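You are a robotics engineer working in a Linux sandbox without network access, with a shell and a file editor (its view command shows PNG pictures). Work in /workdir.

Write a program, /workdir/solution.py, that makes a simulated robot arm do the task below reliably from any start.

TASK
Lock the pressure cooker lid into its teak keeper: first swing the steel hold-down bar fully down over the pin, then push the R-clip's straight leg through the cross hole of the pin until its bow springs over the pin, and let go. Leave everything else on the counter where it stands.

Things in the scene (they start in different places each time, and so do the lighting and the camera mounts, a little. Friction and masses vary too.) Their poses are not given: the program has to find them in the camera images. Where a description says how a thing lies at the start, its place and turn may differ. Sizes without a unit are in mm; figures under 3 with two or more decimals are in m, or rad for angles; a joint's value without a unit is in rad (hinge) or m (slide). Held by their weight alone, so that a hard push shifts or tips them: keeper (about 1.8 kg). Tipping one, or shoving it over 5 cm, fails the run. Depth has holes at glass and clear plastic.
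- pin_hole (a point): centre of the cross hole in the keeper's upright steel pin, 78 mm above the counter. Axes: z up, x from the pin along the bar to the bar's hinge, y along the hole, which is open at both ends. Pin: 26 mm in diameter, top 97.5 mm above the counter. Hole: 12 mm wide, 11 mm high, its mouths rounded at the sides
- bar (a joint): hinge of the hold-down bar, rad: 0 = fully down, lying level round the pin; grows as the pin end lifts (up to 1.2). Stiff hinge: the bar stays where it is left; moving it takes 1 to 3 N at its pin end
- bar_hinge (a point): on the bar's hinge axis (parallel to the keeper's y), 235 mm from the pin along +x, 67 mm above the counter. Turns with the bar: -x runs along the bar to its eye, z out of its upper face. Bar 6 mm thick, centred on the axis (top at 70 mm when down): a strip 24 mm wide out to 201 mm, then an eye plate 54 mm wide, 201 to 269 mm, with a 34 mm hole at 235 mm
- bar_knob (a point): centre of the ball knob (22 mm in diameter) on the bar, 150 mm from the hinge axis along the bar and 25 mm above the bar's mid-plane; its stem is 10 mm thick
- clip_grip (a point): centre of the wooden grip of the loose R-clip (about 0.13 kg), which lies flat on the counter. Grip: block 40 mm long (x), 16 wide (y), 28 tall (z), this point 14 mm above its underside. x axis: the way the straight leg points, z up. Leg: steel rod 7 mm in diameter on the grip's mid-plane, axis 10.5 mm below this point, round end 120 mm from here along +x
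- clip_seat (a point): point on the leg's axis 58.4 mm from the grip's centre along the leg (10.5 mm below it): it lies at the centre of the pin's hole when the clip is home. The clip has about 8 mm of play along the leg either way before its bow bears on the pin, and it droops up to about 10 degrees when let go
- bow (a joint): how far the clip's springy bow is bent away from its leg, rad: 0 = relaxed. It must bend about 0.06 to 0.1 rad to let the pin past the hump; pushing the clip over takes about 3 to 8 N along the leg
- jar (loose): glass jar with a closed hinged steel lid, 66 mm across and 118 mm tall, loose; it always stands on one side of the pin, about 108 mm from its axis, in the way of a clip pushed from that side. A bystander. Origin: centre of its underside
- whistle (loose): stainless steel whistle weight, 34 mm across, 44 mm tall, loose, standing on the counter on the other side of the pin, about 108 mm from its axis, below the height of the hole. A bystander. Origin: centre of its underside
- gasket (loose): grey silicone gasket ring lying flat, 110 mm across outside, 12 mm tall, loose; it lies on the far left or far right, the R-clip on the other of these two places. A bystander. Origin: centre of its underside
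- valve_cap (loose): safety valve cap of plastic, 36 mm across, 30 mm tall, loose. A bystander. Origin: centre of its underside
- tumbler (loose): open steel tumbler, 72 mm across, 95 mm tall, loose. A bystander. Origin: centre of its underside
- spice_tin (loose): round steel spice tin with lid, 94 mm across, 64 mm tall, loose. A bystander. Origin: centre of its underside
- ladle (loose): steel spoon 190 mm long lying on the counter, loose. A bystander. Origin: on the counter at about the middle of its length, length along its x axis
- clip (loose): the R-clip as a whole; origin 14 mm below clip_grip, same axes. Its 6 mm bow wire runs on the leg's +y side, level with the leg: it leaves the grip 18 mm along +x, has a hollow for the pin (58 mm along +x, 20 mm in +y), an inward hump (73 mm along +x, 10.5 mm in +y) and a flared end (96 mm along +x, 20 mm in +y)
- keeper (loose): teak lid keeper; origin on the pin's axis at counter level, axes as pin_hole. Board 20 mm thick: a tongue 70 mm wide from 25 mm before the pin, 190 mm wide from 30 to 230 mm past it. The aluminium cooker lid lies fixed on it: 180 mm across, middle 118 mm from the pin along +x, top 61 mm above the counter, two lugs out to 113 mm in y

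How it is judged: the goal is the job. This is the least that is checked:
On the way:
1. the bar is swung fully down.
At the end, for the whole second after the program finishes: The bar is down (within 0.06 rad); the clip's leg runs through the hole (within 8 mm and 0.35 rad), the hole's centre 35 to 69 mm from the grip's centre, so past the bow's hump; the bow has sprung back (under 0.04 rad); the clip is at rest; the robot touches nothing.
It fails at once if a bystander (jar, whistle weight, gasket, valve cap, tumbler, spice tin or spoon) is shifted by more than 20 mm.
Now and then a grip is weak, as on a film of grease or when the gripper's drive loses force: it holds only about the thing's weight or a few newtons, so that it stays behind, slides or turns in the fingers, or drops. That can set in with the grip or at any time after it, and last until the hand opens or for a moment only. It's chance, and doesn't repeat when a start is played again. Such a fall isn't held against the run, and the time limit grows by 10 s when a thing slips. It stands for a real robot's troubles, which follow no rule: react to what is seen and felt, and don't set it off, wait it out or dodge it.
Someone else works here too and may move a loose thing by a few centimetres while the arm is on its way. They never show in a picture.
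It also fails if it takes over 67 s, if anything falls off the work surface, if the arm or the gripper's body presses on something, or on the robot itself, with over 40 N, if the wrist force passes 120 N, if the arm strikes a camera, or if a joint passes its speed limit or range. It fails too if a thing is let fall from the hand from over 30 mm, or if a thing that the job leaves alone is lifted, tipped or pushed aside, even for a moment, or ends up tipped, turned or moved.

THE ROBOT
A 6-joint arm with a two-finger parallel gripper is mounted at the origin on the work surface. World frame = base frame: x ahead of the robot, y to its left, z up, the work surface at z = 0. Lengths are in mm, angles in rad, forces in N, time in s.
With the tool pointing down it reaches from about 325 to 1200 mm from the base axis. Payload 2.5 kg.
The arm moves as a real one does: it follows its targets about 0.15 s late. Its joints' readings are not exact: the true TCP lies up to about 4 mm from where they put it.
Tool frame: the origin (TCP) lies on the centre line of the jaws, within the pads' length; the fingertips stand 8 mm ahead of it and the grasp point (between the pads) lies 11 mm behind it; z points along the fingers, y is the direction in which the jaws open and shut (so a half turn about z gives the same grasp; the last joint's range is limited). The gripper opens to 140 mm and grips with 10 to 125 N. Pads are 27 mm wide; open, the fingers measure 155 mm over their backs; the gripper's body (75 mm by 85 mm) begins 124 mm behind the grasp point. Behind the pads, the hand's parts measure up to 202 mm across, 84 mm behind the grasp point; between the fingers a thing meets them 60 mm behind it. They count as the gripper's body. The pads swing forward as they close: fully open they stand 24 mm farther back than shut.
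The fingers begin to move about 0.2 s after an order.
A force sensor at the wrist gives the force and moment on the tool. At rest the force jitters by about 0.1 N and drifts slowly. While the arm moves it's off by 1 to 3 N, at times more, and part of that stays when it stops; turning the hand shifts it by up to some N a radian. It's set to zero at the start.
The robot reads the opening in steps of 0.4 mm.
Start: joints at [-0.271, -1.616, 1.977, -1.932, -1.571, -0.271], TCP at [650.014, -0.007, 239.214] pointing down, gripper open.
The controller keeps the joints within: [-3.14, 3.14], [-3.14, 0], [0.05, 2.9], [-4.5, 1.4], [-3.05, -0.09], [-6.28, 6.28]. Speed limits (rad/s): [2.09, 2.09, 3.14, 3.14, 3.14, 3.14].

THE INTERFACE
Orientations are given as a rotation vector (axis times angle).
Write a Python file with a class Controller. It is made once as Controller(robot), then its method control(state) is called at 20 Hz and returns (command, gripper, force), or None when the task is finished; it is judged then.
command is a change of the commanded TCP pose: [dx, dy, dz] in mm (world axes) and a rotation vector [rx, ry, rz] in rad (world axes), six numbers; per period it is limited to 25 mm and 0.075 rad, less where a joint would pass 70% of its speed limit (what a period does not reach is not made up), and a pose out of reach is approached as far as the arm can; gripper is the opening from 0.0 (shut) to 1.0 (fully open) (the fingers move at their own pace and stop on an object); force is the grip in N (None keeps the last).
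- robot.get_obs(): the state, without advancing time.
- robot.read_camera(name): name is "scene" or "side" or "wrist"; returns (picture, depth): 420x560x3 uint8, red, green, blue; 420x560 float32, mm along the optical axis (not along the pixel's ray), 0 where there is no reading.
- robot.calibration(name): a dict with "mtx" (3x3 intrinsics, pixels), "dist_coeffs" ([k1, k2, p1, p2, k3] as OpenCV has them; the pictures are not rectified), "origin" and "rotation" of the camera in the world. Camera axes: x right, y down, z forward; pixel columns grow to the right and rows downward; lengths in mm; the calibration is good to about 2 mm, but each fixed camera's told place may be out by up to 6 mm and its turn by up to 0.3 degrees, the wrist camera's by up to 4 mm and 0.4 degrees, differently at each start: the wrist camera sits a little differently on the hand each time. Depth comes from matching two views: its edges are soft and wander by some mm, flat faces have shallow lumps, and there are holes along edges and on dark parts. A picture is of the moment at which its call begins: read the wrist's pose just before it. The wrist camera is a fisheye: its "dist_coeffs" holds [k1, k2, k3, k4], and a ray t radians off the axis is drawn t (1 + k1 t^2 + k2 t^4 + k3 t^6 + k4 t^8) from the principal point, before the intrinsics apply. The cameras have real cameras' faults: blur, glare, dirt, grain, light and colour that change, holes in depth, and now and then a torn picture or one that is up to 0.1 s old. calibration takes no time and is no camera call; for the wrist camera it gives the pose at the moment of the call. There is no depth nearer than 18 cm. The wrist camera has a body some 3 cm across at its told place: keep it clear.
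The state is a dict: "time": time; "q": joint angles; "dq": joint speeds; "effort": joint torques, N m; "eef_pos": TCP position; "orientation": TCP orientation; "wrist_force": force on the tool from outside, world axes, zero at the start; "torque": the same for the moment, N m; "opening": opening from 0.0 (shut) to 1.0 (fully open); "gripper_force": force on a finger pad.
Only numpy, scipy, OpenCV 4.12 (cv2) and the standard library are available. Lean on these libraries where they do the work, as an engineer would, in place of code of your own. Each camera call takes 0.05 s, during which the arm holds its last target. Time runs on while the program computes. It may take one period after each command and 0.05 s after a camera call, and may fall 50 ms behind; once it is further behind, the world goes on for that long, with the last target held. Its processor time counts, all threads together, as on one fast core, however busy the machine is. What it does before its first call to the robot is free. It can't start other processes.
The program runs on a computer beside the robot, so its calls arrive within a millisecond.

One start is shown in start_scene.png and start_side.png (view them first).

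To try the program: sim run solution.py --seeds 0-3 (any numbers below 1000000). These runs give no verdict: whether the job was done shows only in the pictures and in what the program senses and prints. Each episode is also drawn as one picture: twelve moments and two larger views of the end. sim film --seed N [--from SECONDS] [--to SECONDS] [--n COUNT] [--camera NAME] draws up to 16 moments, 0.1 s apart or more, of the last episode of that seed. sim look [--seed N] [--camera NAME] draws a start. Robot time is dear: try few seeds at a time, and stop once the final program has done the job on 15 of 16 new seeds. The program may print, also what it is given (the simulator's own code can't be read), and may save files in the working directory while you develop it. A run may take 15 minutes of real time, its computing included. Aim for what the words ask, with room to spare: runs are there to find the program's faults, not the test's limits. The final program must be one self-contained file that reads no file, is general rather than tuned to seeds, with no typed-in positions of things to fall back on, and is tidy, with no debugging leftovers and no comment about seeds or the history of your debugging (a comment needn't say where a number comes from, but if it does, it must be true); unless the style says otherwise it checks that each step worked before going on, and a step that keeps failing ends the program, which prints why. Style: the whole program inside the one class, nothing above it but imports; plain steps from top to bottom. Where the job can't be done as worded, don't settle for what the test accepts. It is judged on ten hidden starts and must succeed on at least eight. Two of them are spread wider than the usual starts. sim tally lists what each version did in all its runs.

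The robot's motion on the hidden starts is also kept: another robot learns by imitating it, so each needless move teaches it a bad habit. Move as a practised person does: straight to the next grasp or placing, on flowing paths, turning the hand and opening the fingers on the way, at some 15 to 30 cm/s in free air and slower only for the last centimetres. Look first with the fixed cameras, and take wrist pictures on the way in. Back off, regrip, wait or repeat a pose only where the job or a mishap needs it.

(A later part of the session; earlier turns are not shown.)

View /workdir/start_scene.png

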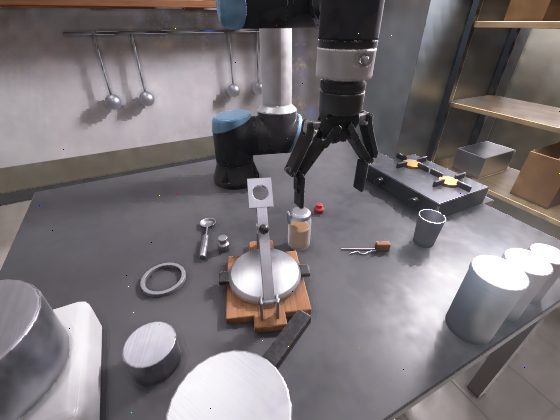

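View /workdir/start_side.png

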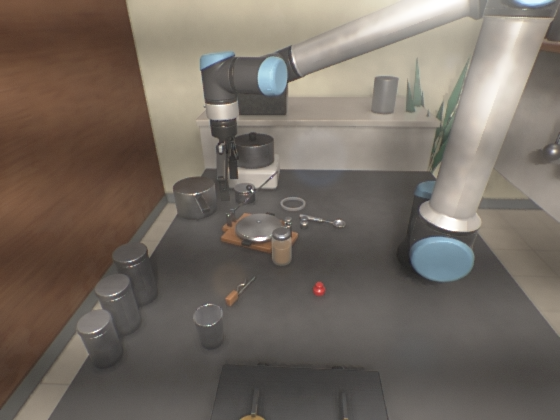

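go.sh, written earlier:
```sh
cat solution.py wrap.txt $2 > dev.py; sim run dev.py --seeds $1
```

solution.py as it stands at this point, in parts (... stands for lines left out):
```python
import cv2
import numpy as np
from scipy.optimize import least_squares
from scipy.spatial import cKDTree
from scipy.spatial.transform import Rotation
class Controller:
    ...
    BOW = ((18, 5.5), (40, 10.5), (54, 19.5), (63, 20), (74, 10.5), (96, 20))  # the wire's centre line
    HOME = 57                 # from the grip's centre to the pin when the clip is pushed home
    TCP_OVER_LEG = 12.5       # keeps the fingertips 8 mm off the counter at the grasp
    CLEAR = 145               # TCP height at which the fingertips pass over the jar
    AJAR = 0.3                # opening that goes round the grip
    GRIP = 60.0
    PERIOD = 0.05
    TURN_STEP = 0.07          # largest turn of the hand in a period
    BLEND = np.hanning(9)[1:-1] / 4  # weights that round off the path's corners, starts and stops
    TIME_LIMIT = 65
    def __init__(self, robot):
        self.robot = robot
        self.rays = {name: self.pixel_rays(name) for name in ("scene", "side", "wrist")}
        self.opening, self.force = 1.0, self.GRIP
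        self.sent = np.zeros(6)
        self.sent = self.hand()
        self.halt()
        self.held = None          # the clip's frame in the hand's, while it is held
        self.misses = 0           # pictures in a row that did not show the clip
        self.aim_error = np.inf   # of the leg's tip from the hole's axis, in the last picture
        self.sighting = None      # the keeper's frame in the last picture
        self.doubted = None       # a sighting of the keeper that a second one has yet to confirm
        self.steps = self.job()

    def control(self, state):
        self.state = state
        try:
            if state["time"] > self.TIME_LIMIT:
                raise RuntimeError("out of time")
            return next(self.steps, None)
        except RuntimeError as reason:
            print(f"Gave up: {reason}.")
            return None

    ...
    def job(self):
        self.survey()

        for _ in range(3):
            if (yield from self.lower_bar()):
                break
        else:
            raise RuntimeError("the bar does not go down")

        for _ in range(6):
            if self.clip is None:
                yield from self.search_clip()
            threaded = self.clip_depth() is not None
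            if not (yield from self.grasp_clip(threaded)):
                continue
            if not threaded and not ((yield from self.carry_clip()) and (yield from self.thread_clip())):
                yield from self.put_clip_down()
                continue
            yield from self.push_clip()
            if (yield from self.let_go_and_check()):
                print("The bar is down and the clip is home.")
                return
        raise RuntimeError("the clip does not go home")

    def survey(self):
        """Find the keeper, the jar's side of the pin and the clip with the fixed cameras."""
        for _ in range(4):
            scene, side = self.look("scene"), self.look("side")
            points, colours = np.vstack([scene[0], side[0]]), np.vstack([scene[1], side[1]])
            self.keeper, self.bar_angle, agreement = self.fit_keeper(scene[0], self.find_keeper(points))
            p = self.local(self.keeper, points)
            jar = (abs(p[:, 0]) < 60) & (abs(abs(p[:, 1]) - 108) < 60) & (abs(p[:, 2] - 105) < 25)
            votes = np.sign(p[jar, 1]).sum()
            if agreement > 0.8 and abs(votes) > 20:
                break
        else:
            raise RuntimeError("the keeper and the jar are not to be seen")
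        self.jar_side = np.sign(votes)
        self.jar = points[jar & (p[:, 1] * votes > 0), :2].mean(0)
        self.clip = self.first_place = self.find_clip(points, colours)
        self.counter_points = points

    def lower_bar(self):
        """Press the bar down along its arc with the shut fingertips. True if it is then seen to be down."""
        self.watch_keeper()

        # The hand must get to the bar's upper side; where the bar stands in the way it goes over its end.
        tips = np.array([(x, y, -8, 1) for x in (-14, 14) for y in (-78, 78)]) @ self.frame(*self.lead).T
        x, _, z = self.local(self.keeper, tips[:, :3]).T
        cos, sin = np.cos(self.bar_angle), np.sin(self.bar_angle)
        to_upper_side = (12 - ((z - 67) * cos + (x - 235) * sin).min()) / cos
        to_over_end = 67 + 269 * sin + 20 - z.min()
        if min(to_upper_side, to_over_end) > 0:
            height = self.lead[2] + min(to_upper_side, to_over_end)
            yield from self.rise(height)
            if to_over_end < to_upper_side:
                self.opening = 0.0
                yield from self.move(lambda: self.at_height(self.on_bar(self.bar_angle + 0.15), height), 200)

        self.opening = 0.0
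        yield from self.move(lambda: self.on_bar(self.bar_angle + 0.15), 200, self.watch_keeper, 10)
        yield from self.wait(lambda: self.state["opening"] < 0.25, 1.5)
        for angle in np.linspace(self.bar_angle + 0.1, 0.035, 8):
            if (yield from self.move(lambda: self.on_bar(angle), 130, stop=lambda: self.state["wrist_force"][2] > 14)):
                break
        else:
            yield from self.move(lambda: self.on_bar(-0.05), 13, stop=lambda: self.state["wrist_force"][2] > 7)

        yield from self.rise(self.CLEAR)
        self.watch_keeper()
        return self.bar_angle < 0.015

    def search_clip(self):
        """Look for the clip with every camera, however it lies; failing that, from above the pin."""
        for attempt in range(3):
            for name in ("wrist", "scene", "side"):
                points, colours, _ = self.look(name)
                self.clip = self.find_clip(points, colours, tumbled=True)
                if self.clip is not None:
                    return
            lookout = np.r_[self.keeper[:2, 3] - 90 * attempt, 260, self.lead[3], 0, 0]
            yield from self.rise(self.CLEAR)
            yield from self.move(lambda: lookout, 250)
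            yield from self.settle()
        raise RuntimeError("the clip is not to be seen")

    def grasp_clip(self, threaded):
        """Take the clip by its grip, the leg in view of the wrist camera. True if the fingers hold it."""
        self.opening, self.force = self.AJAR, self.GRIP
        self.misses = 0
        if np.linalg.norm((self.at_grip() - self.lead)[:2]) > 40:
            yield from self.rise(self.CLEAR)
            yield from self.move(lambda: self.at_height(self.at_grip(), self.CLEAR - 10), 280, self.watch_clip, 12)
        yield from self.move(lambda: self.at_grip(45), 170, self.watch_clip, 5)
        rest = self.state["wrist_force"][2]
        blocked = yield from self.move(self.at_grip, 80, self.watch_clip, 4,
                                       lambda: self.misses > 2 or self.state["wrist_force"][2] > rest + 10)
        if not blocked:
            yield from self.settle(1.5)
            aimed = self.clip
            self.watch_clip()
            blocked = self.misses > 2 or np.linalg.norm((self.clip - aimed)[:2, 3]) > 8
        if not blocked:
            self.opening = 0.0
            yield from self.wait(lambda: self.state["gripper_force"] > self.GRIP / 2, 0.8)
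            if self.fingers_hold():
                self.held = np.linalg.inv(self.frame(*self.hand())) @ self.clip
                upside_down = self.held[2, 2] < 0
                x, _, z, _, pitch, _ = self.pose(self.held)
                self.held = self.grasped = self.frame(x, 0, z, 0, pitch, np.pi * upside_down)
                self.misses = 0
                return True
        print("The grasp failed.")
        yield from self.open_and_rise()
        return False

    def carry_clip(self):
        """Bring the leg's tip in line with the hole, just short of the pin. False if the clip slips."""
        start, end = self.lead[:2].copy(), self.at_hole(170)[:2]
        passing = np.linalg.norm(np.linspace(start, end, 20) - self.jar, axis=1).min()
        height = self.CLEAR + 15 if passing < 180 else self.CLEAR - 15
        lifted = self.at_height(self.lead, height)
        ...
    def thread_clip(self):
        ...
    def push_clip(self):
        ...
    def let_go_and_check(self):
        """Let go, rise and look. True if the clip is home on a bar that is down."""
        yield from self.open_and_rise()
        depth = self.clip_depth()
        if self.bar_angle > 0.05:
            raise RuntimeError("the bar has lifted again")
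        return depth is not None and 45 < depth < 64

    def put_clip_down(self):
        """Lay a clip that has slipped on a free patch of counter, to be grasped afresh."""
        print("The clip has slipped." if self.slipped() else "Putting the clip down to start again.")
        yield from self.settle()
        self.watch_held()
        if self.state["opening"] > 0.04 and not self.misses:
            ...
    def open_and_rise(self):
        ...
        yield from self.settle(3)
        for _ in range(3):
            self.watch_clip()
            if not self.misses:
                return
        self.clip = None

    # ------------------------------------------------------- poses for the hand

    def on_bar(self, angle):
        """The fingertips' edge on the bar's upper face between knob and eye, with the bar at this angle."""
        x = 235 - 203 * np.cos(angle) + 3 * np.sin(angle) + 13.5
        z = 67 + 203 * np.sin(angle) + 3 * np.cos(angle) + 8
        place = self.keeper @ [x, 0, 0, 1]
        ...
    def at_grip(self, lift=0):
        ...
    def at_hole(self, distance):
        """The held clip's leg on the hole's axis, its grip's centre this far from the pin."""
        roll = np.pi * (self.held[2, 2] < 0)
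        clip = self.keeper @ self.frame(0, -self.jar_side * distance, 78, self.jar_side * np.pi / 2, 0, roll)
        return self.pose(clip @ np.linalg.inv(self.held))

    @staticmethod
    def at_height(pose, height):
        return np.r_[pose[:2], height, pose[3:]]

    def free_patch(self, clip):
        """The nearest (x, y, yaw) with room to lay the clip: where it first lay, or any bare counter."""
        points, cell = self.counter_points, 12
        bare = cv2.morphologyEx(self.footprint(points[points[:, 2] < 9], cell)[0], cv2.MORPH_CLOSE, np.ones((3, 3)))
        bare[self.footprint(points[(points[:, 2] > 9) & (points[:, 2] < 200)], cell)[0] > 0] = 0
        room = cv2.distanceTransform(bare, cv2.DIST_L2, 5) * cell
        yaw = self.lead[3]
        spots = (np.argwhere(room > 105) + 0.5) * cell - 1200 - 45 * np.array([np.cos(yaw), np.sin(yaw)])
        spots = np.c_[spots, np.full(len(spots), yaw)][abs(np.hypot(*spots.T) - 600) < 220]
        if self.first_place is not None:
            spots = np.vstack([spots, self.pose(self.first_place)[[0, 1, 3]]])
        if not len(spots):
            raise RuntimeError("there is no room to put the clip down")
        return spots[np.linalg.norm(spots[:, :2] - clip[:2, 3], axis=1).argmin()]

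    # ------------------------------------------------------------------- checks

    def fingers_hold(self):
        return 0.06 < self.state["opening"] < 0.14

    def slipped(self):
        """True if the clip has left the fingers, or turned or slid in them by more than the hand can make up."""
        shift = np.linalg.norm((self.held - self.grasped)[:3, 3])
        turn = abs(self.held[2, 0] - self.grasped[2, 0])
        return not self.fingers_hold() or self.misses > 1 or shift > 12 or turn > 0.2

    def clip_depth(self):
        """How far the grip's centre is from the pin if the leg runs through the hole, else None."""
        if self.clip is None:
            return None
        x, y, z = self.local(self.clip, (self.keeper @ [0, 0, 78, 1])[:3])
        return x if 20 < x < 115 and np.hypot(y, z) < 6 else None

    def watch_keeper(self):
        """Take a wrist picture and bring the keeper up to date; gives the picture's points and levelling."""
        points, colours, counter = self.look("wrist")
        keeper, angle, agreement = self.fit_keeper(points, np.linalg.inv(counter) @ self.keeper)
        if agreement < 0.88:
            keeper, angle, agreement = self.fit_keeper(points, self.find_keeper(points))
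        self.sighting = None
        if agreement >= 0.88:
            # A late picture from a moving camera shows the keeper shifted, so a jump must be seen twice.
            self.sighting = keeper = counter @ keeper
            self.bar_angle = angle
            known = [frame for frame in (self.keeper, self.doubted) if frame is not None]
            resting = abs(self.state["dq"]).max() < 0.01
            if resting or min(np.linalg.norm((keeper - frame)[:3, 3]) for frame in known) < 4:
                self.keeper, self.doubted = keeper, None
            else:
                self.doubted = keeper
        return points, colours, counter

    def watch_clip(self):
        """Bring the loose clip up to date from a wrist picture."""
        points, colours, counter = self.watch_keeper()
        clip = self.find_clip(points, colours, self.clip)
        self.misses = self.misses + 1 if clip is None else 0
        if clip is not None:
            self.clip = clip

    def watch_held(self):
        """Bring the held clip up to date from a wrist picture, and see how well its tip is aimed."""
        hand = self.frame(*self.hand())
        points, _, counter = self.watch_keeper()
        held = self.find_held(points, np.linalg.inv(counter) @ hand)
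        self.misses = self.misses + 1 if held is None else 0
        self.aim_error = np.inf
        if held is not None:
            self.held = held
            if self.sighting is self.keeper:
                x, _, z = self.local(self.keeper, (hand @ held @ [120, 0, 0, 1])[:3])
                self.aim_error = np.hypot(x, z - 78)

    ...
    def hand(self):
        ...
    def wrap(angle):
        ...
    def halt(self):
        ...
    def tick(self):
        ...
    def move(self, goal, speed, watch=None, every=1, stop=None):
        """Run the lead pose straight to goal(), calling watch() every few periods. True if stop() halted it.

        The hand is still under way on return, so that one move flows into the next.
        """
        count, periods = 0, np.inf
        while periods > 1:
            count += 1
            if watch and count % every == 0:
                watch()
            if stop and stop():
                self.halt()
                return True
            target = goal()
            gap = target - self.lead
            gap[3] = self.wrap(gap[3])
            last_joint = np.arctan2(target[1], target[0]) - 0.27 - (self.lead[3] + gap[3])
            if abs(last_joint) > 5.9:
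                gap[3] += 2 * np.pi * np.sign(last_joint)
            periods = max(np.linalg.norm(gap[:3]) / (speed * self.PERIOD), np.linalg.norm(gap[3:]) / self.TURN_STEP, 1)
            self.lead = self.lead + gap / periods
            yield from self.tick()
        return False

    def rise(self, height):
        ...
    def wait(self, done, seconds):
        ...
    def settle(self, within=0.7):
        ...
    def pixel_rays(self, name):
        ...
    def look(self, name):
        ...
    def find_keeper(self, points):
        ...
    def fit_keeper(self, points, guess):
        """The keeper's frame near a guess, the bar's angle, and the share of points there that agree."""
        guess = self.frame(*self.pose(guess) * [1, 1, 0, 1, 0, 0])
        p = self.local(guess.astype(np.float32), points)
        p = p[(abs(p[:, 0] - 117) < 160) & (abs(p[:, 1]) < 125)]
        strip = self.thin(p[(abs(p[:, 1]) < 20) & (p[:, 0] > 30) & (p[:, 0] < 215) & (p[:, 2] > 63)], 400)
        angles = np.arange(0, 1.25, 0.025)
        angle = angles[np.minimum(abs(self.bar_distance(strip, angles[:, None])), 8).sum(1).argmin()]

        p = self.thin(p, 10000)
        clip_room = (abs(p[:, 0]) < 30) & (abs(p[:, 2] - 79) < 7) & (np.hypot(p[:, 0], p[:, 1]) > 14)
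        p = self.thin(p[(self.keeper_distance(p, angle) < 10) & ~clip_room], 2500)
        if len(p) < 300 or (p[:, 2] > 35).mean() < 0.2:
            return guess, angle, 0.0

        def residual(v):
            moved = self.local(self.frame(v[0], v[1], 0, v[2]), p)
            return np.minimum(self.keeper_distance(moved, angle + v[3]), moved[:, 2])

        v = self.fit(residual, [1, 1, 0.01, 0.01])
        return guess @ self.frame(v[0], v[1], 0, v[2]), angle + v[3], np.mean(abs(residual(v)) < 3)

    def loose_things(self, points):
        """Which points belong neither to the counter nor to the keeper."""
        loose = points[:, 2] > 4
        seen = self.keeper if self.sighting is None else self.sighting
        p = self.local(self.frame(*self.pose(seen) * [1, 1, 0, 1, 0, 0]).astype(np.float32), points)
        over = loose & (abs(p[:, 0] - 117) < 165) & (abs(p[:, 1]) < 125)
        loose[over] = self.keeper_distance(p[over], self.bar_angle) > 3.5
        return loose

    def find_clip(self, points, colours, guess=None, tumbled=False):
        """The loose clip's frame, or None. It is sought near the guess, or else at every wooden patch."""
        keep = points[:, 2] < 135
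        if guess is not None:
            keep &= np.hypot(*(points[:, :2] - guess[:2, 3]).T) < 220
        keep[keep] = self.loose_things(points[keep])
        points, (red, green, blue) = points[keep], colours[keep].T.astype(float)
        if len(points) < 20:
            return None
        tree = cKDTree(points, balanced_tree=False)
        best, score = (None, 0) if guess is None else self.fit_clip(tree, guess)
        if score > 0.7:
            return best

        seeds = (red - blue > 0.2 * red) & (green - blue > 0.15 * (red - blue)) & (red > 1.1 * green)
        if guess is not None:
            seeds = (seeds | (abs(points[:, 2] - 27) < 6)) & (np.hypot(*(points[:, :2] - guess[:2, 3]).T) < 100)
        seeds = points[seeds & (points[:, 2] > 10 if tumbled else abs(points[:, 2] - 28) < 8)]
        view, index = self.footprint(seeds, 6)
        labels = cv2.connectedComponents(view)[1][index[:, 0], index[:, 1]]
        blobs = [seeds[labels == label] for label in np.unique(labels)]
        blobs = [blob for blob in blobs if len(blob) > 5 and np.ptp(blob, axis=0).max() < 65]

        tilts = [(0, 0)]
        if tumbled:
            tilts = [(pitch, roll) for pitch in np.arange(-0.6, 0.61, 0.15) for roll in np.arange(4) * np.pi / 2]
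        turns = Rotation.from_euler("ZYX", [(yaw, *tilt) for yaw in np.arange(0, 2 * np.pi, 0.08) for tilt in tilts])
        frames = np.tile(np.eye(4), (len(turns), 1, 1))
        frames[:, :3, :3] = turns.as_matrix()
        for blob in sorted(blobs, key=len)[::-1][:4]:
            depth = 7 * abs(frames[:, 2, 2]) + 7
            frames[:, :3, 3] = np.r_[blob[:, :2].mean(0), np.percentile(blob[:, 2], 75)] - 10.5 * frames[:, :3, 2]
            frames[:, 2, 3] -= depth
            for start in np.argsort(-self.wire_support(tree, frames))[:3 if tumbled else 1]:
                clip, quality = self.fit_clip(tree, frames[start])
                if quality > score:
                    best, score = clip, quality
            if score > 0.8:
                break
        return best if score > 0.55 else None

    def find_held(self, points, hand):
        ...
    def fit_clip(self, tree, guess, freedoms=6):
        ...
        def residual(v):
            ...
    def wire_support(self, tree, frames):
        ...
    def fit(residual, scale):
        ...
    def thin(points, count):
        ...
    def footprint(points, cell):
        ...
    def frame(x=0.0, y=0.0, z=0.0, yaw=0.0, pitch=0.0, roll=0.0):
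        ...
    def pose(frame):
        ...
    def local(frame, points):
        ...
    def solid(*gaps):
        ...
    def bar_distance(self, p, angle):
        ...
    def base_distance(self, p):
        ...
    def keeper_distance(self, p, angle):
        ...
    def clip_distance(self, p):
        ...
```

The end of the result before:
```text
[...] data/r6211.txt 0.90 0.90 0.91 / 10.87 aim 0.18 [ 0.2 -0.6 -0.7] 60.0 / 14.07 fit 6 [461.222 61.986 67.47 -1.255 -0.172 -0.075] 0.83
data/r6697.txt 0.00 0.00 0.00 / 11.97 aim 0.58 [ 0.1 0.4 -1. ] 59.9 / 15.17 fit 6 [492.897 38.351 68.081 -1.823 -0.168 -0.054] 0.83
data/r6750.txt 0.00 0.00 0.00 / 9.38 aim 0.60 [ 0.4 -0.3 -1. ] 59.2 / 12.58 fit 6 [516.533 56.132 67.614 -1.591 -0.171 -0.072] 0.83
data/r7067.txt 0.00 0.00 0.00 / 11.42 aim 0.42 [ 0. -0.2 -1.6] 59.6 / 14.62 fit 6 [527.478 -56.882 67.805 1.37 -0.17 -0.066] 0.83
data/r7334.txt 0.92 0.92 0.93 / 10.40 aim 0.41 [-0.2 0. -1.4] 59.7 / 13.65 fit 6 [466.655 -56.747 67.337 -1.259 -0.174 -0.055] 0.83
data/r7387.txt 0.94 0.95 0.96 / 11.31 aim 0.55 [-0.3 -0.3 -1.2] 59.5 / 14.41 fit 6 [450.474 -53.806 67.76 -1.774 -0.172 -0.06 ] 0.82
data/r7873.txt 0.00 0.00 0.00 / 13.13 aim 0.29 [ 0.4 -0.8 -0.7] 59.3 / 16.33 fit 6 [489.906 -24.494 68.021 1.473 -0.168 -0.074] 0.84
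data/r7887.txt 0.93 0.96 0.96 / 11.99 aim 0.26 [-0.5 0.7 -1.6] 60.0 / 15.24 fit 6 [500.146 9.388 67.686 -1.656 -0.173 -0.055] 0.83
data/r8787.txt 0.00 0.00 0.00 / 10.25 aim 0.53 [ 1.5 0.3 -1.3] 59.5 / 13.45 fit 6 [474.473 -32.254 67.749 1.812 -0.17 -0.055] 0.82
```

```bash
cd /workdir; python3 - <<'E'
s=open('solution.py').read()
def rep(a,b,n=1):
    global s
    assert s.count(a)>=1,a
    s=s.replace(a,b)
def section(start,end,new):
    global s
    i=s.index(start); j=s.index(end,i); s=s[:i]+new+s[j:]

section("        self.sent = np.zeros(6)","        self.steps",'''        self.sent = np.zeros(6)   # the pose commanded so far
        self.sent = self.hand()
        self.halt(self.sent)
        self.counter = np.eye(4)  # the counter's frame as the wrist camera sees it; keeper and clip stand on it
        self.sighting = None      # the keeper in the last wrist picture
        self.doubted = None       # a place of the pin that a second picture has yet to confirm
        self.held = None          # the clip's frame in the hand's, while it is held
        self.misses = 0           # pictures in a row that did not show the clip
        self.aim_error = np.inf   # of the leg's tip from the hole's axis, in the last picture
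''')
section("        for _ in range(6):\n            if self.clip is None","    def survey",'''        for _ in range(8):
            if self.held is None:
                if self.clip is None:
                    yield from self.search_clip()
                threaded = self.clip_depth() is not None
                if not (yield from self.grasp_clip()):
                    continue
            if not threaded:
                if not ((yield from self.carry_clip()) and (yield from self.thread_clip())):
                    yield from self.recover_clip()
                    continue
            yield from self.push_clip(threaded)
            if (yield from self.let_go_and_check()):
                print("The bar is down and the clip is home.")
                return
        raise RuntimeError("the clip does not go home")

''')
section("        for angle in np.linspace(self.bar_angle + 0.1","        yield from self.rise(self.CLEAR)\n        self.watch_keeper()",'''        for angle in np.linspace(self.bar_angle + 0.1, 0.035, 8):
            if (yield from self.move(lambda: self.on_bar(angle), 130, touch=12)):
                break
        else:
            yield from self.move(lambda: self.on_bar(-0.05), 13, touch=5)

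''')
section("    def grasp_clip","    # ------------------------------------------------------- poses",'''    def grasp_clip(self):
        """Take the clip by its grip, the leg in view of the wrist camera. True if the fingers hold it."""
        self.opening, self.force, self.misses = self.AJAR, self.GRIP, 0
        if np.linalg.norm((self.at_grip() - self.lead)[:2]) > 40:
            yield from self.rise(self.CLEAR)
            yield from self.move(lambda: self.at_height(self.at_grip(), self.CLEAR - 10), 280, self.watch_clip, 12)
        yield from self.move(lambda: self.at_grip(45), 170, self.watch_clip, 5)
        failed = yield from self.move(self.at_grip, 80, self.watch_clip, 4, stop=lambda: self.misses > 2, touch=8)
        if not failed:
            yield from self.settle(1.5)
            self.watch_clip()
            failed = self.misses > 2 or np.linalg.norm((self.at_grip() - self.lead)[:2]) > 9
        if not failed:
            self.opening = 0.0
            yield from self.wait(self.gripping, 0.7)
            if self.gripping():
                held = np.linalg.inv(self.frame(*self.hand())) @ self.clip
                x, _, z, _, pitch, _ = self.pose(held)
                self.held = self.grasped = self.frame(x, 0, z, 0, pitch, np.pi * (held[2, 2] < 0))
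                self.misses = 0
                return True
        print("The grasp failed.")
        yield from self.release(self.lead[2] + 45)
        return False

    def carry_clip(self):
        """Bring the leg's tip in line with the hole, just short of the pin. False if the clip slips."""
        start, end = self.lead, self.at_hole(170)
        passing = np.linalg.norm(np.linspace(start[:2], end[:2], 20) - self.jar, axis=1).min()
        height = self.CLEAR + 15 if passing < 180 else self.CLEAR - 15
        path = [(lambda: self.at_height(start, height), 200, 6),
                (lambda: self.at_height(self.at_hole(175), height), 260, 8),
                (lambda: self.at_hole(170), 150, 6),
                (lambda: self.at_hole(140), 50, 4)]
        nearly_there = np.linalg.norm((end - start)[:2]) < 40 and abs(self.wrap(end[3] - start[3])) < 0.3
        for goal, speed, every in path[2 * nearly_there:]:
            if (yield from self.move(goal, speed, self.watch_held, every, stop=self.slipping)):
                return False
        for _ in range(12):
            if self.aim_error < 1.5:
                return True
            yield from self.move(lambda: self.at_hole(140), 50)
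            yield from self.wait(self.slipping, 0.1)
            self.watch_held()
            if self.slipping():
                return False
        raise RuntimeError("the leg does not come in line with the hole")

    def thread_clip(self):
        """Feed the leg through the hole. If it meets the pin instead, draw back and give False."""
        inside = self.at_hole(103)
        if not (yield from self.move(lambda: inside, 50, stop=self.dropped, touch=6)):
            return True
        print("The leg did not go in.")
        if not self.dropped():
            back = self.at_hole(155)
            yield from self.move(lambda: back, 80, stop=self.dropped)
        return False

    def push_clip(self, drooping):
        """Push until the pin lies in the bow's hollow, or the clip sticks or slides in the fingers."""
        if drooping:
            level = self.clip_depth()
            self.watch_held()
            yield from self.move(lambda: self.at_hole(level), 50)
        for _ in range(2):
            home, held = self.at_hole(self.HOME), self.held
            stopped = yield from self.move(
                lambda: home, 60, self.watch_held, 6, touch=20,
                stop=lambda: self.dropped() or np.linalg.norm((self.held - held)[:3, 3]) > 8)
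            yield from self.settle(1.5)
            self.watch_held()
            if stopped or self.slipping() or np.linalg.norm((self.at_hole(self.HOME) - home)[:3]) < 4:
                return

    def let_go_and_check(self):
        """Let go, rise and look. True if the clip is home on a bar that is down."""
        yield from self.release(self.lead[2] + 45)
        if self.bar_angle > 0.05:
            raise RuntimeError("the bar has lifted again")
        depth = self.clip_depth()
        if depth is None or not 45 < depth < 64:
            print("The clip is not home yet.")
            return False
        return True

    def recover_clip(self):
        """After a mishap on the way: go on if the clip is still held well, else lay it down for a fresh grasp."""
        yield from self.wait(self.dropped, 0.2)
        self.watch_held()
        if not self.slipping():
            return
        print("The clip has slipped.")
        if not self.dropped() and not self.misses:
            x, y, yaw = self.free_patch()
            tip = (self.held @ [116.5, 0, 0, 1])[:3]
            over = np.r_[x, y, self.lead[2], yaw, 0, 0]
            if np.linalg.norm((over - self.lead)[:2]) > 30:
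                over[2] = max(over[2], self.CLEAR - 15 - tip[2])
                above = self.at_height(self.lead, over[2])
                yield from self.move(lambda: above, 200, stop=self.dropped)
            yield from self.move(lambda: over, 200, self.watch_held, 8, stop=self.dropped)

            # A clip that hangs is stood on its tip and swung down about it, turning between the eased fingers.
            tip = (self.held @ [116.5, 0, 0, 1])[:3]
            length, slope = np.hypot(tip[0], tip[2]), np.arctan2(-tip[2], tip[0])
            flat = np.arcsin(min(-self.held[2, 3], 25) / length)
            for angle in np.linspace(max(slope, flat), flat, 6):
                goal = self.pose(self.frame(x, y, 4, yaw) @ self.frame(tip[0] - length * np.cos(angle), 0,
                                                                       length * np.sin(angle)))
                if (yield from self.move(lambda: goal, 100, stop=self.dropped, touch=15)):
                    break
                self.force = 10.0
            yield from self.settle(2)
        yield from self.release(60)

    def release(self, height):
        """Open the fingers, lift them to at least this height and see where the clip lies, if in sight."""
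        if self.held is not None:
            self.clip, self.held = self.frame(*self.hand()) @ self.held, None
        self.opening = self.AJAR
        yield from self.wait(lambda: self.state["opening"] > self.AJAR - 0.05, 0.8)
        clear = np.r_[self.lead[:2], max(self.lead[2], height), self.lead[3], 0, 0]
        yield from self.move(lambda: clear, 150)
        yield from self.settle(3)
        for _ in range(2):
            self.watch_clip()
            if not self.misses:
                return
        self.clip = None

''')
rep("        clip = self.keeper @ self.frame(0, -self.jar_side * distance, 78, self.jar_side * np.pi / 2, 0, roll)\n        return self.pose(clip @",
    "        clip = self.frame(0, -self.jar_side * distance, 78, self.jar_side * np.pi / 2, 0, roll)\n        return self.pose(self.counter @ self.keeper @ clip @")
rep("def free_patch(self, clip):","def free_patch(self):")
rep("spots[:, :2] - clip[:2, 3]","spots[:, :2] - self.lead[:2]")
section("    def fingers_hold","    def clip_depth",'''    def dropped(self):
        return self.state["opening"] < 0.05

    def gripping(self):
        return 0.05 < self.state["opening"] < 0.14 and self.state["gripper_force"] > self.GRIP / 2

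    def slipping(self):
        """True if the grip has gone weak, or the clip has turned or slid by more than the hand can make up."""
        shift = np.linalg.norm((self.held - self.grasped)[:3, 3])
        turn = abs(self.held[2, 0] - self.grasped[2, 0])
        return not self.gripping() or self.misses > 1 or shift > 12 or turn > 0.25

''')
section("    def watch_keeper","    def watch_clip",'''    def watch_keeper(self):
        """Take a wrist picture and bring the keeper up to date; gives what look() gives."""
        points, colours, counter = self.look("wrist")
        keeper, angle, agreement = self.fit_keeper(points, self.keeper)
        if 0 < agreement < 0.86:
            nearby = points[np.hypot(*(points[:, :2] - (self.keeper @ [118, 0, 0, 1])[:2]).T) < 230]
            keeper, angle, agreement = self.fit_keeper(nearby, self.find_keeper(nearby))
        self.sighting = None
        if agreement >= 0.86:
            # A late picture from a moving camera shows the keeper shifted, so a jump must be seen twice.
            self.sighting, self.bar_angle = keeper, angle
            pin, last = (counter @ keeper)[:3, 3], (self.counter @ self.keeper)[:3, 3]
            jump = min(np.linalg.norm(pin - known) for known in (last, self.doubted) if known is not None)
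            if jump < 4 or abs(self.state["dq"]).max() < 0.01:
                self.keeper, self.counter, self.doubted = keeper, counter, None
            else:
                self.doubted = pin
        return points, colours, counter

''')
rep("self.local(self.keeper, (hand @ held @ [120, 0, 0, 1])[:3])","self.local(counter @ self.keeper, (hand @ held @ [120, 0, 0, 1])[:3])")
section("    def halt","    def tick",'''    def halt(self, pose):
        """Drop what is left of the path and hold the hand at this pose."""
        self.lead = pose
        self.trail = [pose] * len(self.BLEND)

''')
section("    def move(","            target = goal()",'''    def move(self, goal, speed, watch=None, every=1, stop=None, touch=np.inf):
        """Run the lead pose straight to goal(), calling watch() every few periods.

        The hand is still under way on return, so that one move flows into the next. Gives True if it
        was halted instead: by stop(), or by the wrist force changing by more than touch.
        """
        count, periods, force = 0, np.inf, self.state["wrist_force"]
        while periods > 1:
            count += 1
            if np.linalg.norm(self.state["wrist_force"] - force) > touch:
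                self.halt(self.hand())
                return True
            if watch and count % every == 0:
                watch()
            if stop and stop():
                self.halt(self.sent)
                return True
''')
rep('''        guess = self.frame(*self.pose(guess) * [1, 1, 0, 1, 0, 0])\n''','')
section("    def loose_things","    def find_clip",'''    def loose_things(self, points, margin=3.5):
        """Which points belong neither to the counter nor to the keeper."""
        loose = points[:, 2] > 4
        p = self.local((self.keeper if self.sighting is None else self.sighting).astype(np.float32), points)
        over = loose & (abs(p[:, 0] - 117) < 165) & (abs(p[:, 1]) < 125)
        loose[over] = self.keeper_distance(p[over], self.bar_angle) > margin
        return loose

''')
rep("        view, index = self.footprint(seeds, 6)","        seeds = seeds[self.loose_things(seeds, 9)]\n        view, index = self.footprint(seeds, 6)")
open('solution.py','w').write(s)
s=open('wrap.txt').read()
rep("put_clip_down","recover_clip")
open('wrap.txt','w').write(s)
E
cat > drop.txt <<'E'

_B2=Controller
class Controller(_B2):
    done=None
    def tamper(s,out):
        if s.done is None:
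            rng=np.random.default_rng(int(s.robot.frames[0][1]['origin'][0]*100)); s.when=rng.uniform(0.7,3.2); s.done=False
        t=s.state['time']
        if not s.done and s.phase=='carry_clip' and t-s.t0>s.when-0.2: s.done=t; print('TEST loosen at',round(t,2),s.state['eef_pos'])
        if s.done and t-s.done<0.35: return out[0],0.117,out[2]
        return out
E
bash go.sh 20-25 drop.txt
```

```text
seed 20: ran (34.58 s, 0.28 s of it while the program computed)
  peaks (forces smoothed over 0.04 s; joint_speed as a share of its limit): {'wrist_N': 26.63, 'joint_speed': 0.49}; upsets: ['clip was moved 26 mm at 4.5 s']
  printed:
    TEST loosen at 9.28 [ 378.295 -134.969  159.896]
    The clip has slipped.
    The grasp failed.
    The grasp failed.
    The grasp failed.
    The grasp failed.
    The grasp failed.
    The grasp failed.
    The grasp failed.
    Gave up: the clip does not go home.
    tag 6673 t 33.2 lower@0.1 grasp@3.6 carry@7.2 recover@9.5 search@10.3 grasp@10.3 grasp@15.8 grasp@18.7 grasp@21.6 grasp@24.5 grasp@27.4 grasp@30.3 depth None bar 0.023 pics 65 weak ticks 0
seed 21: ran (18.46 s, 0.11 s of it while the program computed)
  peaks (forces smoothed over 0.04 s; joint_speed as a share of its limit): {'wrist_N': 28.68, 'joint_speed': 0.45}
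  printed:
    TEST loosen at 7.61 [ 558.486 -265.914   92.643]
    The clip has slipped.
    The bar is down and the clip is home.
    tag 5568 t 17.1 lower@0.1 grasp@3.6 carry@6.9 recover@7.9 grasp@8.7 carry@10.8 thread@14.1 push@14.9 let@16.1 depth 58.98613287848446 bar -0.001 pics 33 weak ticks 0
seed 22: ran (32.1 s, 0.15 s of it while the program computed)
  peaks (forces smoothed over 0.04 s; joint_speed as a share of its limit): {'wrist_N': 28.95, 'joint_speed': 0.53}
  printed:
    TEST loosen at 9.15 [571.572 292.826 130.049]
    The clip has slipped.
    The grasp failed.
    The grasp failed.
    The grasp failed.
    The grasp failed.
    The grasp failed.
    The grasp failed.
    The grasp failed.
    Gave up: the clip does not go home.
    tag 6688 t 30.8 lower@0.1 grasp@3.7 carry@7.8 recover@9.4 search@10.2 grasp@10.2 grasp@13.7 grasp@16.5 grasp@19.4 grasp@22.2 grasp@25.1 grasp@27.9 depth None bar -0.005 pics 57 weak ticks 0
seed 23: ran (20.72 s, 0.53 s of it while the program computed)
  peaks (forces smoothed over 0.04 s; joint_speed as a share of its limit): {'wrist_N': 28.43, 'joint_speed': 0.56}; upsets: ['clip was moved 27 mm at 4.2 s']
  printed:
    TEST loosen at 9.96 [517.495  74.702 159.89 ]
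    The clip has slipped.
    The bar is down and the clip is home.
    tag 6099 t 19.4 lower@0.1 grasp@3.6 carry@7.2 recover@10.2 search@11.1 grasp@11.1 carry@14.0 thread@16.4 push@17.1 let@18.4 depth 55.39671931921247 bar -0.001 pics 39 weak ticks 0
seed 24: stopped at 13.51 s: the arm or the gripper's body pressed on something with over 40 N (gripper body on jar_c2) (13.51 s, 0.12 s of it while the program computed)
  peaks (forces smoothed over 0.04 s; joint_speed as a share of its limit): {'wrist_N': 48.68, 'joint_speed': 0.56}; upsets: ['clip was moved 35 mm at 4.8 s']
  printed:
    TEST loosen at 9.97 [537.898  83.398 159.978]
    The clip has slipped.
seed 25: stopped at 12.97 s: the force at the wrist passed 120 N (12.97 s, 0.11 s of it while the program computed)
  peaks (forces smoothed over 0.04 s; joint_speed as a share of its limit): {'wrist_N': 127.32, 'joint_speed': 0.51}
  printed:
    TEST loosen at 9.86 [442.165 136.056 160.003]
    The clip has slipped.
seed 20 drawn, picture: /workdir/pics/film_34_20.png
seed 21 drawn, picture: /workdir/pics/film_34_21.png
seed 22 drawn, picture: /workdir/pics/film_34_22.png
seed 23 drawn, picture: /workdir/pics/film_34_23.png
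seed 24 drawn, picture: /workdir/pics/film_34_24.png
seed 25 drawn, picture: /workdir/pics/film_34_25.png
6 run
```

```bash
cd /workdir; awk '$1>9.2 && $1<16' data/r6673.txt | grep -v ' K '|head -40; awk '$1>9.2 && $1<14' data/r6688.txt| grep -v ' K '|head -30; awk '$1>10 && $1<12' data/r6099.txt| grep -v ' K '; python3 -c "
import cv2,numpy as np
cv2.imwrite('pics/d.png',np.vstack([np.hstack([cv2.imread(f'pics/film_34_{k}.png')[675:] for k in ks]) for ks in ((20,22),(24,25))]))"
```

View /workdir/pics/d.png

```text
9.32      fit 5 [ 0.112  1.3   -9.854 -0.006  0.001  0.   ] 0.93
9.32      aim 72.86 [-0.2  0.2 -1.1] 59.2
9.53 << carry_clip False
9.53 >> recover_clip
9.72      fit 5 [ 0.112  1.3   -9.854 -0.006  0.001  0.   ] 0.00
9.72      fit 5 [  4.56    7.853 -20.103  -0.265   1.25   -0.243] 0.50
9.72      aim inf [0.4 0.5 0.2] 0.0
10.32      fit 6 [400.121 -49.909 150.139  -0.798   0.003   0.   ] 0.00
10.32      fit 6 [422.76   44.644   8.797  -2.292   0.002  -0.187] 0.33
10.32      fit 6 [400.121 -49.909 150.139  -0.798   0.003   0.   ] 0.00
10.32      fit 6 [392.782 -41.819  -3.852   2.496  -0.166   0.045] 0.26
10.32      fit 6 [344.272  -1.842   3.234   0.41   -0.016   0.267] 0.19
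10.32 << recover_clip None
10.32 >> search_clip
10.32      fit 6 [403.68  -34.271  11.628   2.719  -0.189  -1.584] 0.88
10.32      fit 6 [403.736 -34.324  11.632   2.718  -0.188  -1.585] 0.89
10.32      fit 6 [403.817 -34.277  11.565   2.721  -0.189  -1.579] 0.89
10.32 << search_clip None
10.32 >> grasp_clip
10.73      fit 6 [403.372 -33.945  11.493   2.723  -0.193  -1.563] 0.80
11.03      fit 6 [404.067 -34.141  11.486   2.724  -0.194  -1.574] 0.41
11.03      fit 6 [391.302 -41.414  -3.396   2.409  -0.185   0.084] 0.25
11.03      fit 6 [361.16  -13.235  -1.282   3.118  -0.147  -0.219] 0.20
11.33      fit 6 [404.113 -34.48   11.353   2.72   -0.197  -1.562] 0.63
11.33      fit 6 [387.9   -41.61   -2.641  -0.578   0.194  -0.089] 0.00
11.33      fit 6 [326.989 -10.813   9.637  -0.58   -0.044   0.004] 0.49
11.63      fit 6 [404.192 -34.592  11.471   2.72   -0.192  -1.564] 0.90
11.93      fit 6 [404.245 -34.713  11.461   2.723  -0.191  -1.573] 0.94
12.23      fit 6 [404.782 -34.788  11.388   2.679  -0.194  -1.571] 0.98
12.53      fit 6 [404.247 -35.24   11.275   2.722  -0.193  -1.569] 0.91
12.83      fit 6 [404.233 -34.993  11.384   2.722  -0.191  -1.575] 0.93
13.08      fit 6 [403.908 -35.316  11.403   2.718  -0.191  -1.572] 0.91
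13.33      fit 6 [403.707 -35.576  11.434   2.715  -0.191  -1.576] 0.77
13.58      fit 6 [403.587 -35.507  11.578   2.715  -0.19   -1.588] 0.76
14.03      fit 6 [403.768 -35.228  11.457   2.72   -0.191  -1.572] 0.71
15.78      fit 6 [403.282 -36.953  11.314   2.699  -0.192  -1.574] 0.72
15.78 << grasp_clip False
15.78 >> grasp_clip
9.30      fit 5 [  0.973   0.502 -13.298  -0.002  -0.004   0.   ] 0.95
9.30      aim 45.27 [ 0.4  0.9 -2.1] 60.2
9.40 << carry_clip False
9.40 >> recover_clip
9.60      fit 5 [  0.973   0.502 -13.298  -0.002  -0.004   0.   ] 0.00
9.60      fit 5 [-24.687   2.478 -20.855  -0.084   1.268  -0.083] 0.17
9.60      aim inf [-0.3 -0.3  0.2] 0.0
10.20      fit 6 [530.345 231.372 116.75   -2.655   0.     -0.   ] 0.00
10.20      fit 6 [530.345 231.372 116.75   -2.655   0.     -0.   ] 0.00
10.20 << recover_clip None
10.20 >> search_clip
10.20      fit 6 [555.832 226.517  19.694  -2.569   0.     -2.149] 0.94
10.20      fit 6 [555.787 226.479  19.711  -2.568  -0.     -2.15 ] 0.95
10.20      fit 6 [555.778 226.442  19.784  -2.568   0.003  -2.156] 0.92
10.20 << search_clip None
10.20 >> grasp_clip
10.60      fit 6 [555.849 226.455  19.739  -2.567   0.001  -2.141] 0.94
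11.05      fit 6 [555.743 226.597  19.831  -2.567   0.004  -2.156] 0.97
11.30      fit 6 [555.749 226.561  19.839  -2.567   0.002  -2.151] 0.98
11.55      fit 6 [555.665 226.606  19.717  -2.564  -0.     -2.15 ] 0.95
12.00      fit 6 [555.609 226.707  19.691  -2.566  -0.     -2.14 ] 0.93
13.65      fit 6 [556.528 225.822  19.681  -2.579   0.     -2.144] 0.95
13.65 << grasp_clip False
13.65 >> grasp_clip
13.90      fit 6 [556.746 225.709  19.77   -2.578   0.002  -2.15 ] 0.98
10.21      fit 5 [ -0.268   0.94  -10.605   0.002   0.016   0.   ] 0.94
10.21      aim 69.13 [ 0.4 -1.5  0.7] 0.1
10.21 << carry_clip False
10.21 >> recover_clip
10.46      fit 5 [ -0.268   0.94  -10.605   0.002   0.016   0.   ] 0.00
10.46      fit 5 [-11.479   0.217 -19.238   2.571   1.441   2.572] 0.14
10.46      aim inf [-0.5  0.6  0.5] 0.0
11.11      fit 6 [513.38  164.969 149.399  -2.058   0.02    0.005] 0.00
11.11      fit 6 [539.279 158.516   7.344  -2.461  -0.024   0.104] 0.36
11.11      fit 6 [472.74  134.729   7.021  -0.011  -0.06   -0.188] 0.32
11.11      fit 6 [513.38  164.969 149.399  -2.058   0.02    0.005] 0.00
11.11      fit 6 [537.537 158.683   7.415  -2.435  -0.05   -0.059] 0.36
11.11      fit 6 [474.241 136.432   1.509   0.311  -0.06   -0.146] 0.32
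11.11 << recover_clip None
11.11 >> search_clip
11.11      fit 6 [369.296 605.492  77.221   2.845  -0.137  -3.048] 0.40
11.11      fit 6 [363.319 604.679  60.996  -1.889  -0.102   0.165] 0.38
11.11      fit 6 [373.188 606.468  74.854  -2.113   0.035   1.618] 0.30
11.11      fit 6 [319.254 612.188  77.213  -2.143   0.108  -3.064] 0.48
11.11      fit 6 [322.173 600.187  79.052   0.352  -0.113  -1.841] 0.27
11.11      fit 6 [318.664 611.694  77.061  -2.083   0.097  -3.036] 0.50
11.11      fit 6 [692.511 -18.212  35.518  -2.364   0.124   1.489] 0.15
11.11      fit 6 [691.084 -15.     42.658  -0.985   0.39   -3.078] 0.23
11.11      fit 6 [688.562 -10.013  21.622  -0.694   0.17   -0.07 ] 0.16
11.11      fit 6 [428.92  -32.558  83.965   1.609   0.351  -1.653] 0.14
11.11      fit 6 [430.423 -36.591  84.881   0.953   0.526  -1.777] 0.08
11.11      fit 6 [426.089 -27.543  95.641  -2.645  -0.511  -2.595] 0.17
11.11      fit 6 [541.496 168.866  26.895  -2.28    0.208  -3.105] 0.74
11.11      fit 6 [541.678 168.535  27.045  -2.25    0.216  -3.136] 0.70
11.11      fit 6 [541.062 166.24   26.578  -2.495   0.211   3.003] 0.44
11.11      fit 6 [689.443  -7.572  48.74    2.969  -0.121   3.117] 0.37
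11.11      fit 6 [689.362  -7.582  48.733   2.968  -0.12    3.111] 0.37
11.11      fit 6 [676.45   -1.267  40.52    2.965  -0.379  -1.143] 0.19
11.11      fit 6 [673.578 -48.829  48.641   2.466  -0.121   3.086] 0.28
11.11      fit 6 [679.133 -39.308  51.17    2.776  -0.106  -3.122] 0.33
11.11      fit 6 [680.211 -39.739  50.99    2.729  -0.096  -3.105] 0.26
11.11      fit 6 [365.731 192.654   5.08   -0.575  -0.096   0.332] 0.23
11.11      fit 6 [360.083 180.233  19.553  -0.405  -0.14   -1.799] 0.11
11.11      fit 6 [369.398 196.567  15.181  -0.619  -0.026   1.383] 0.10
11.11 << search_clip None
11.11 >> grasp_clip
11.93      fit 6 [548.714 167.59   27.743  -2.263   0.214  -3.122] 0.92
```

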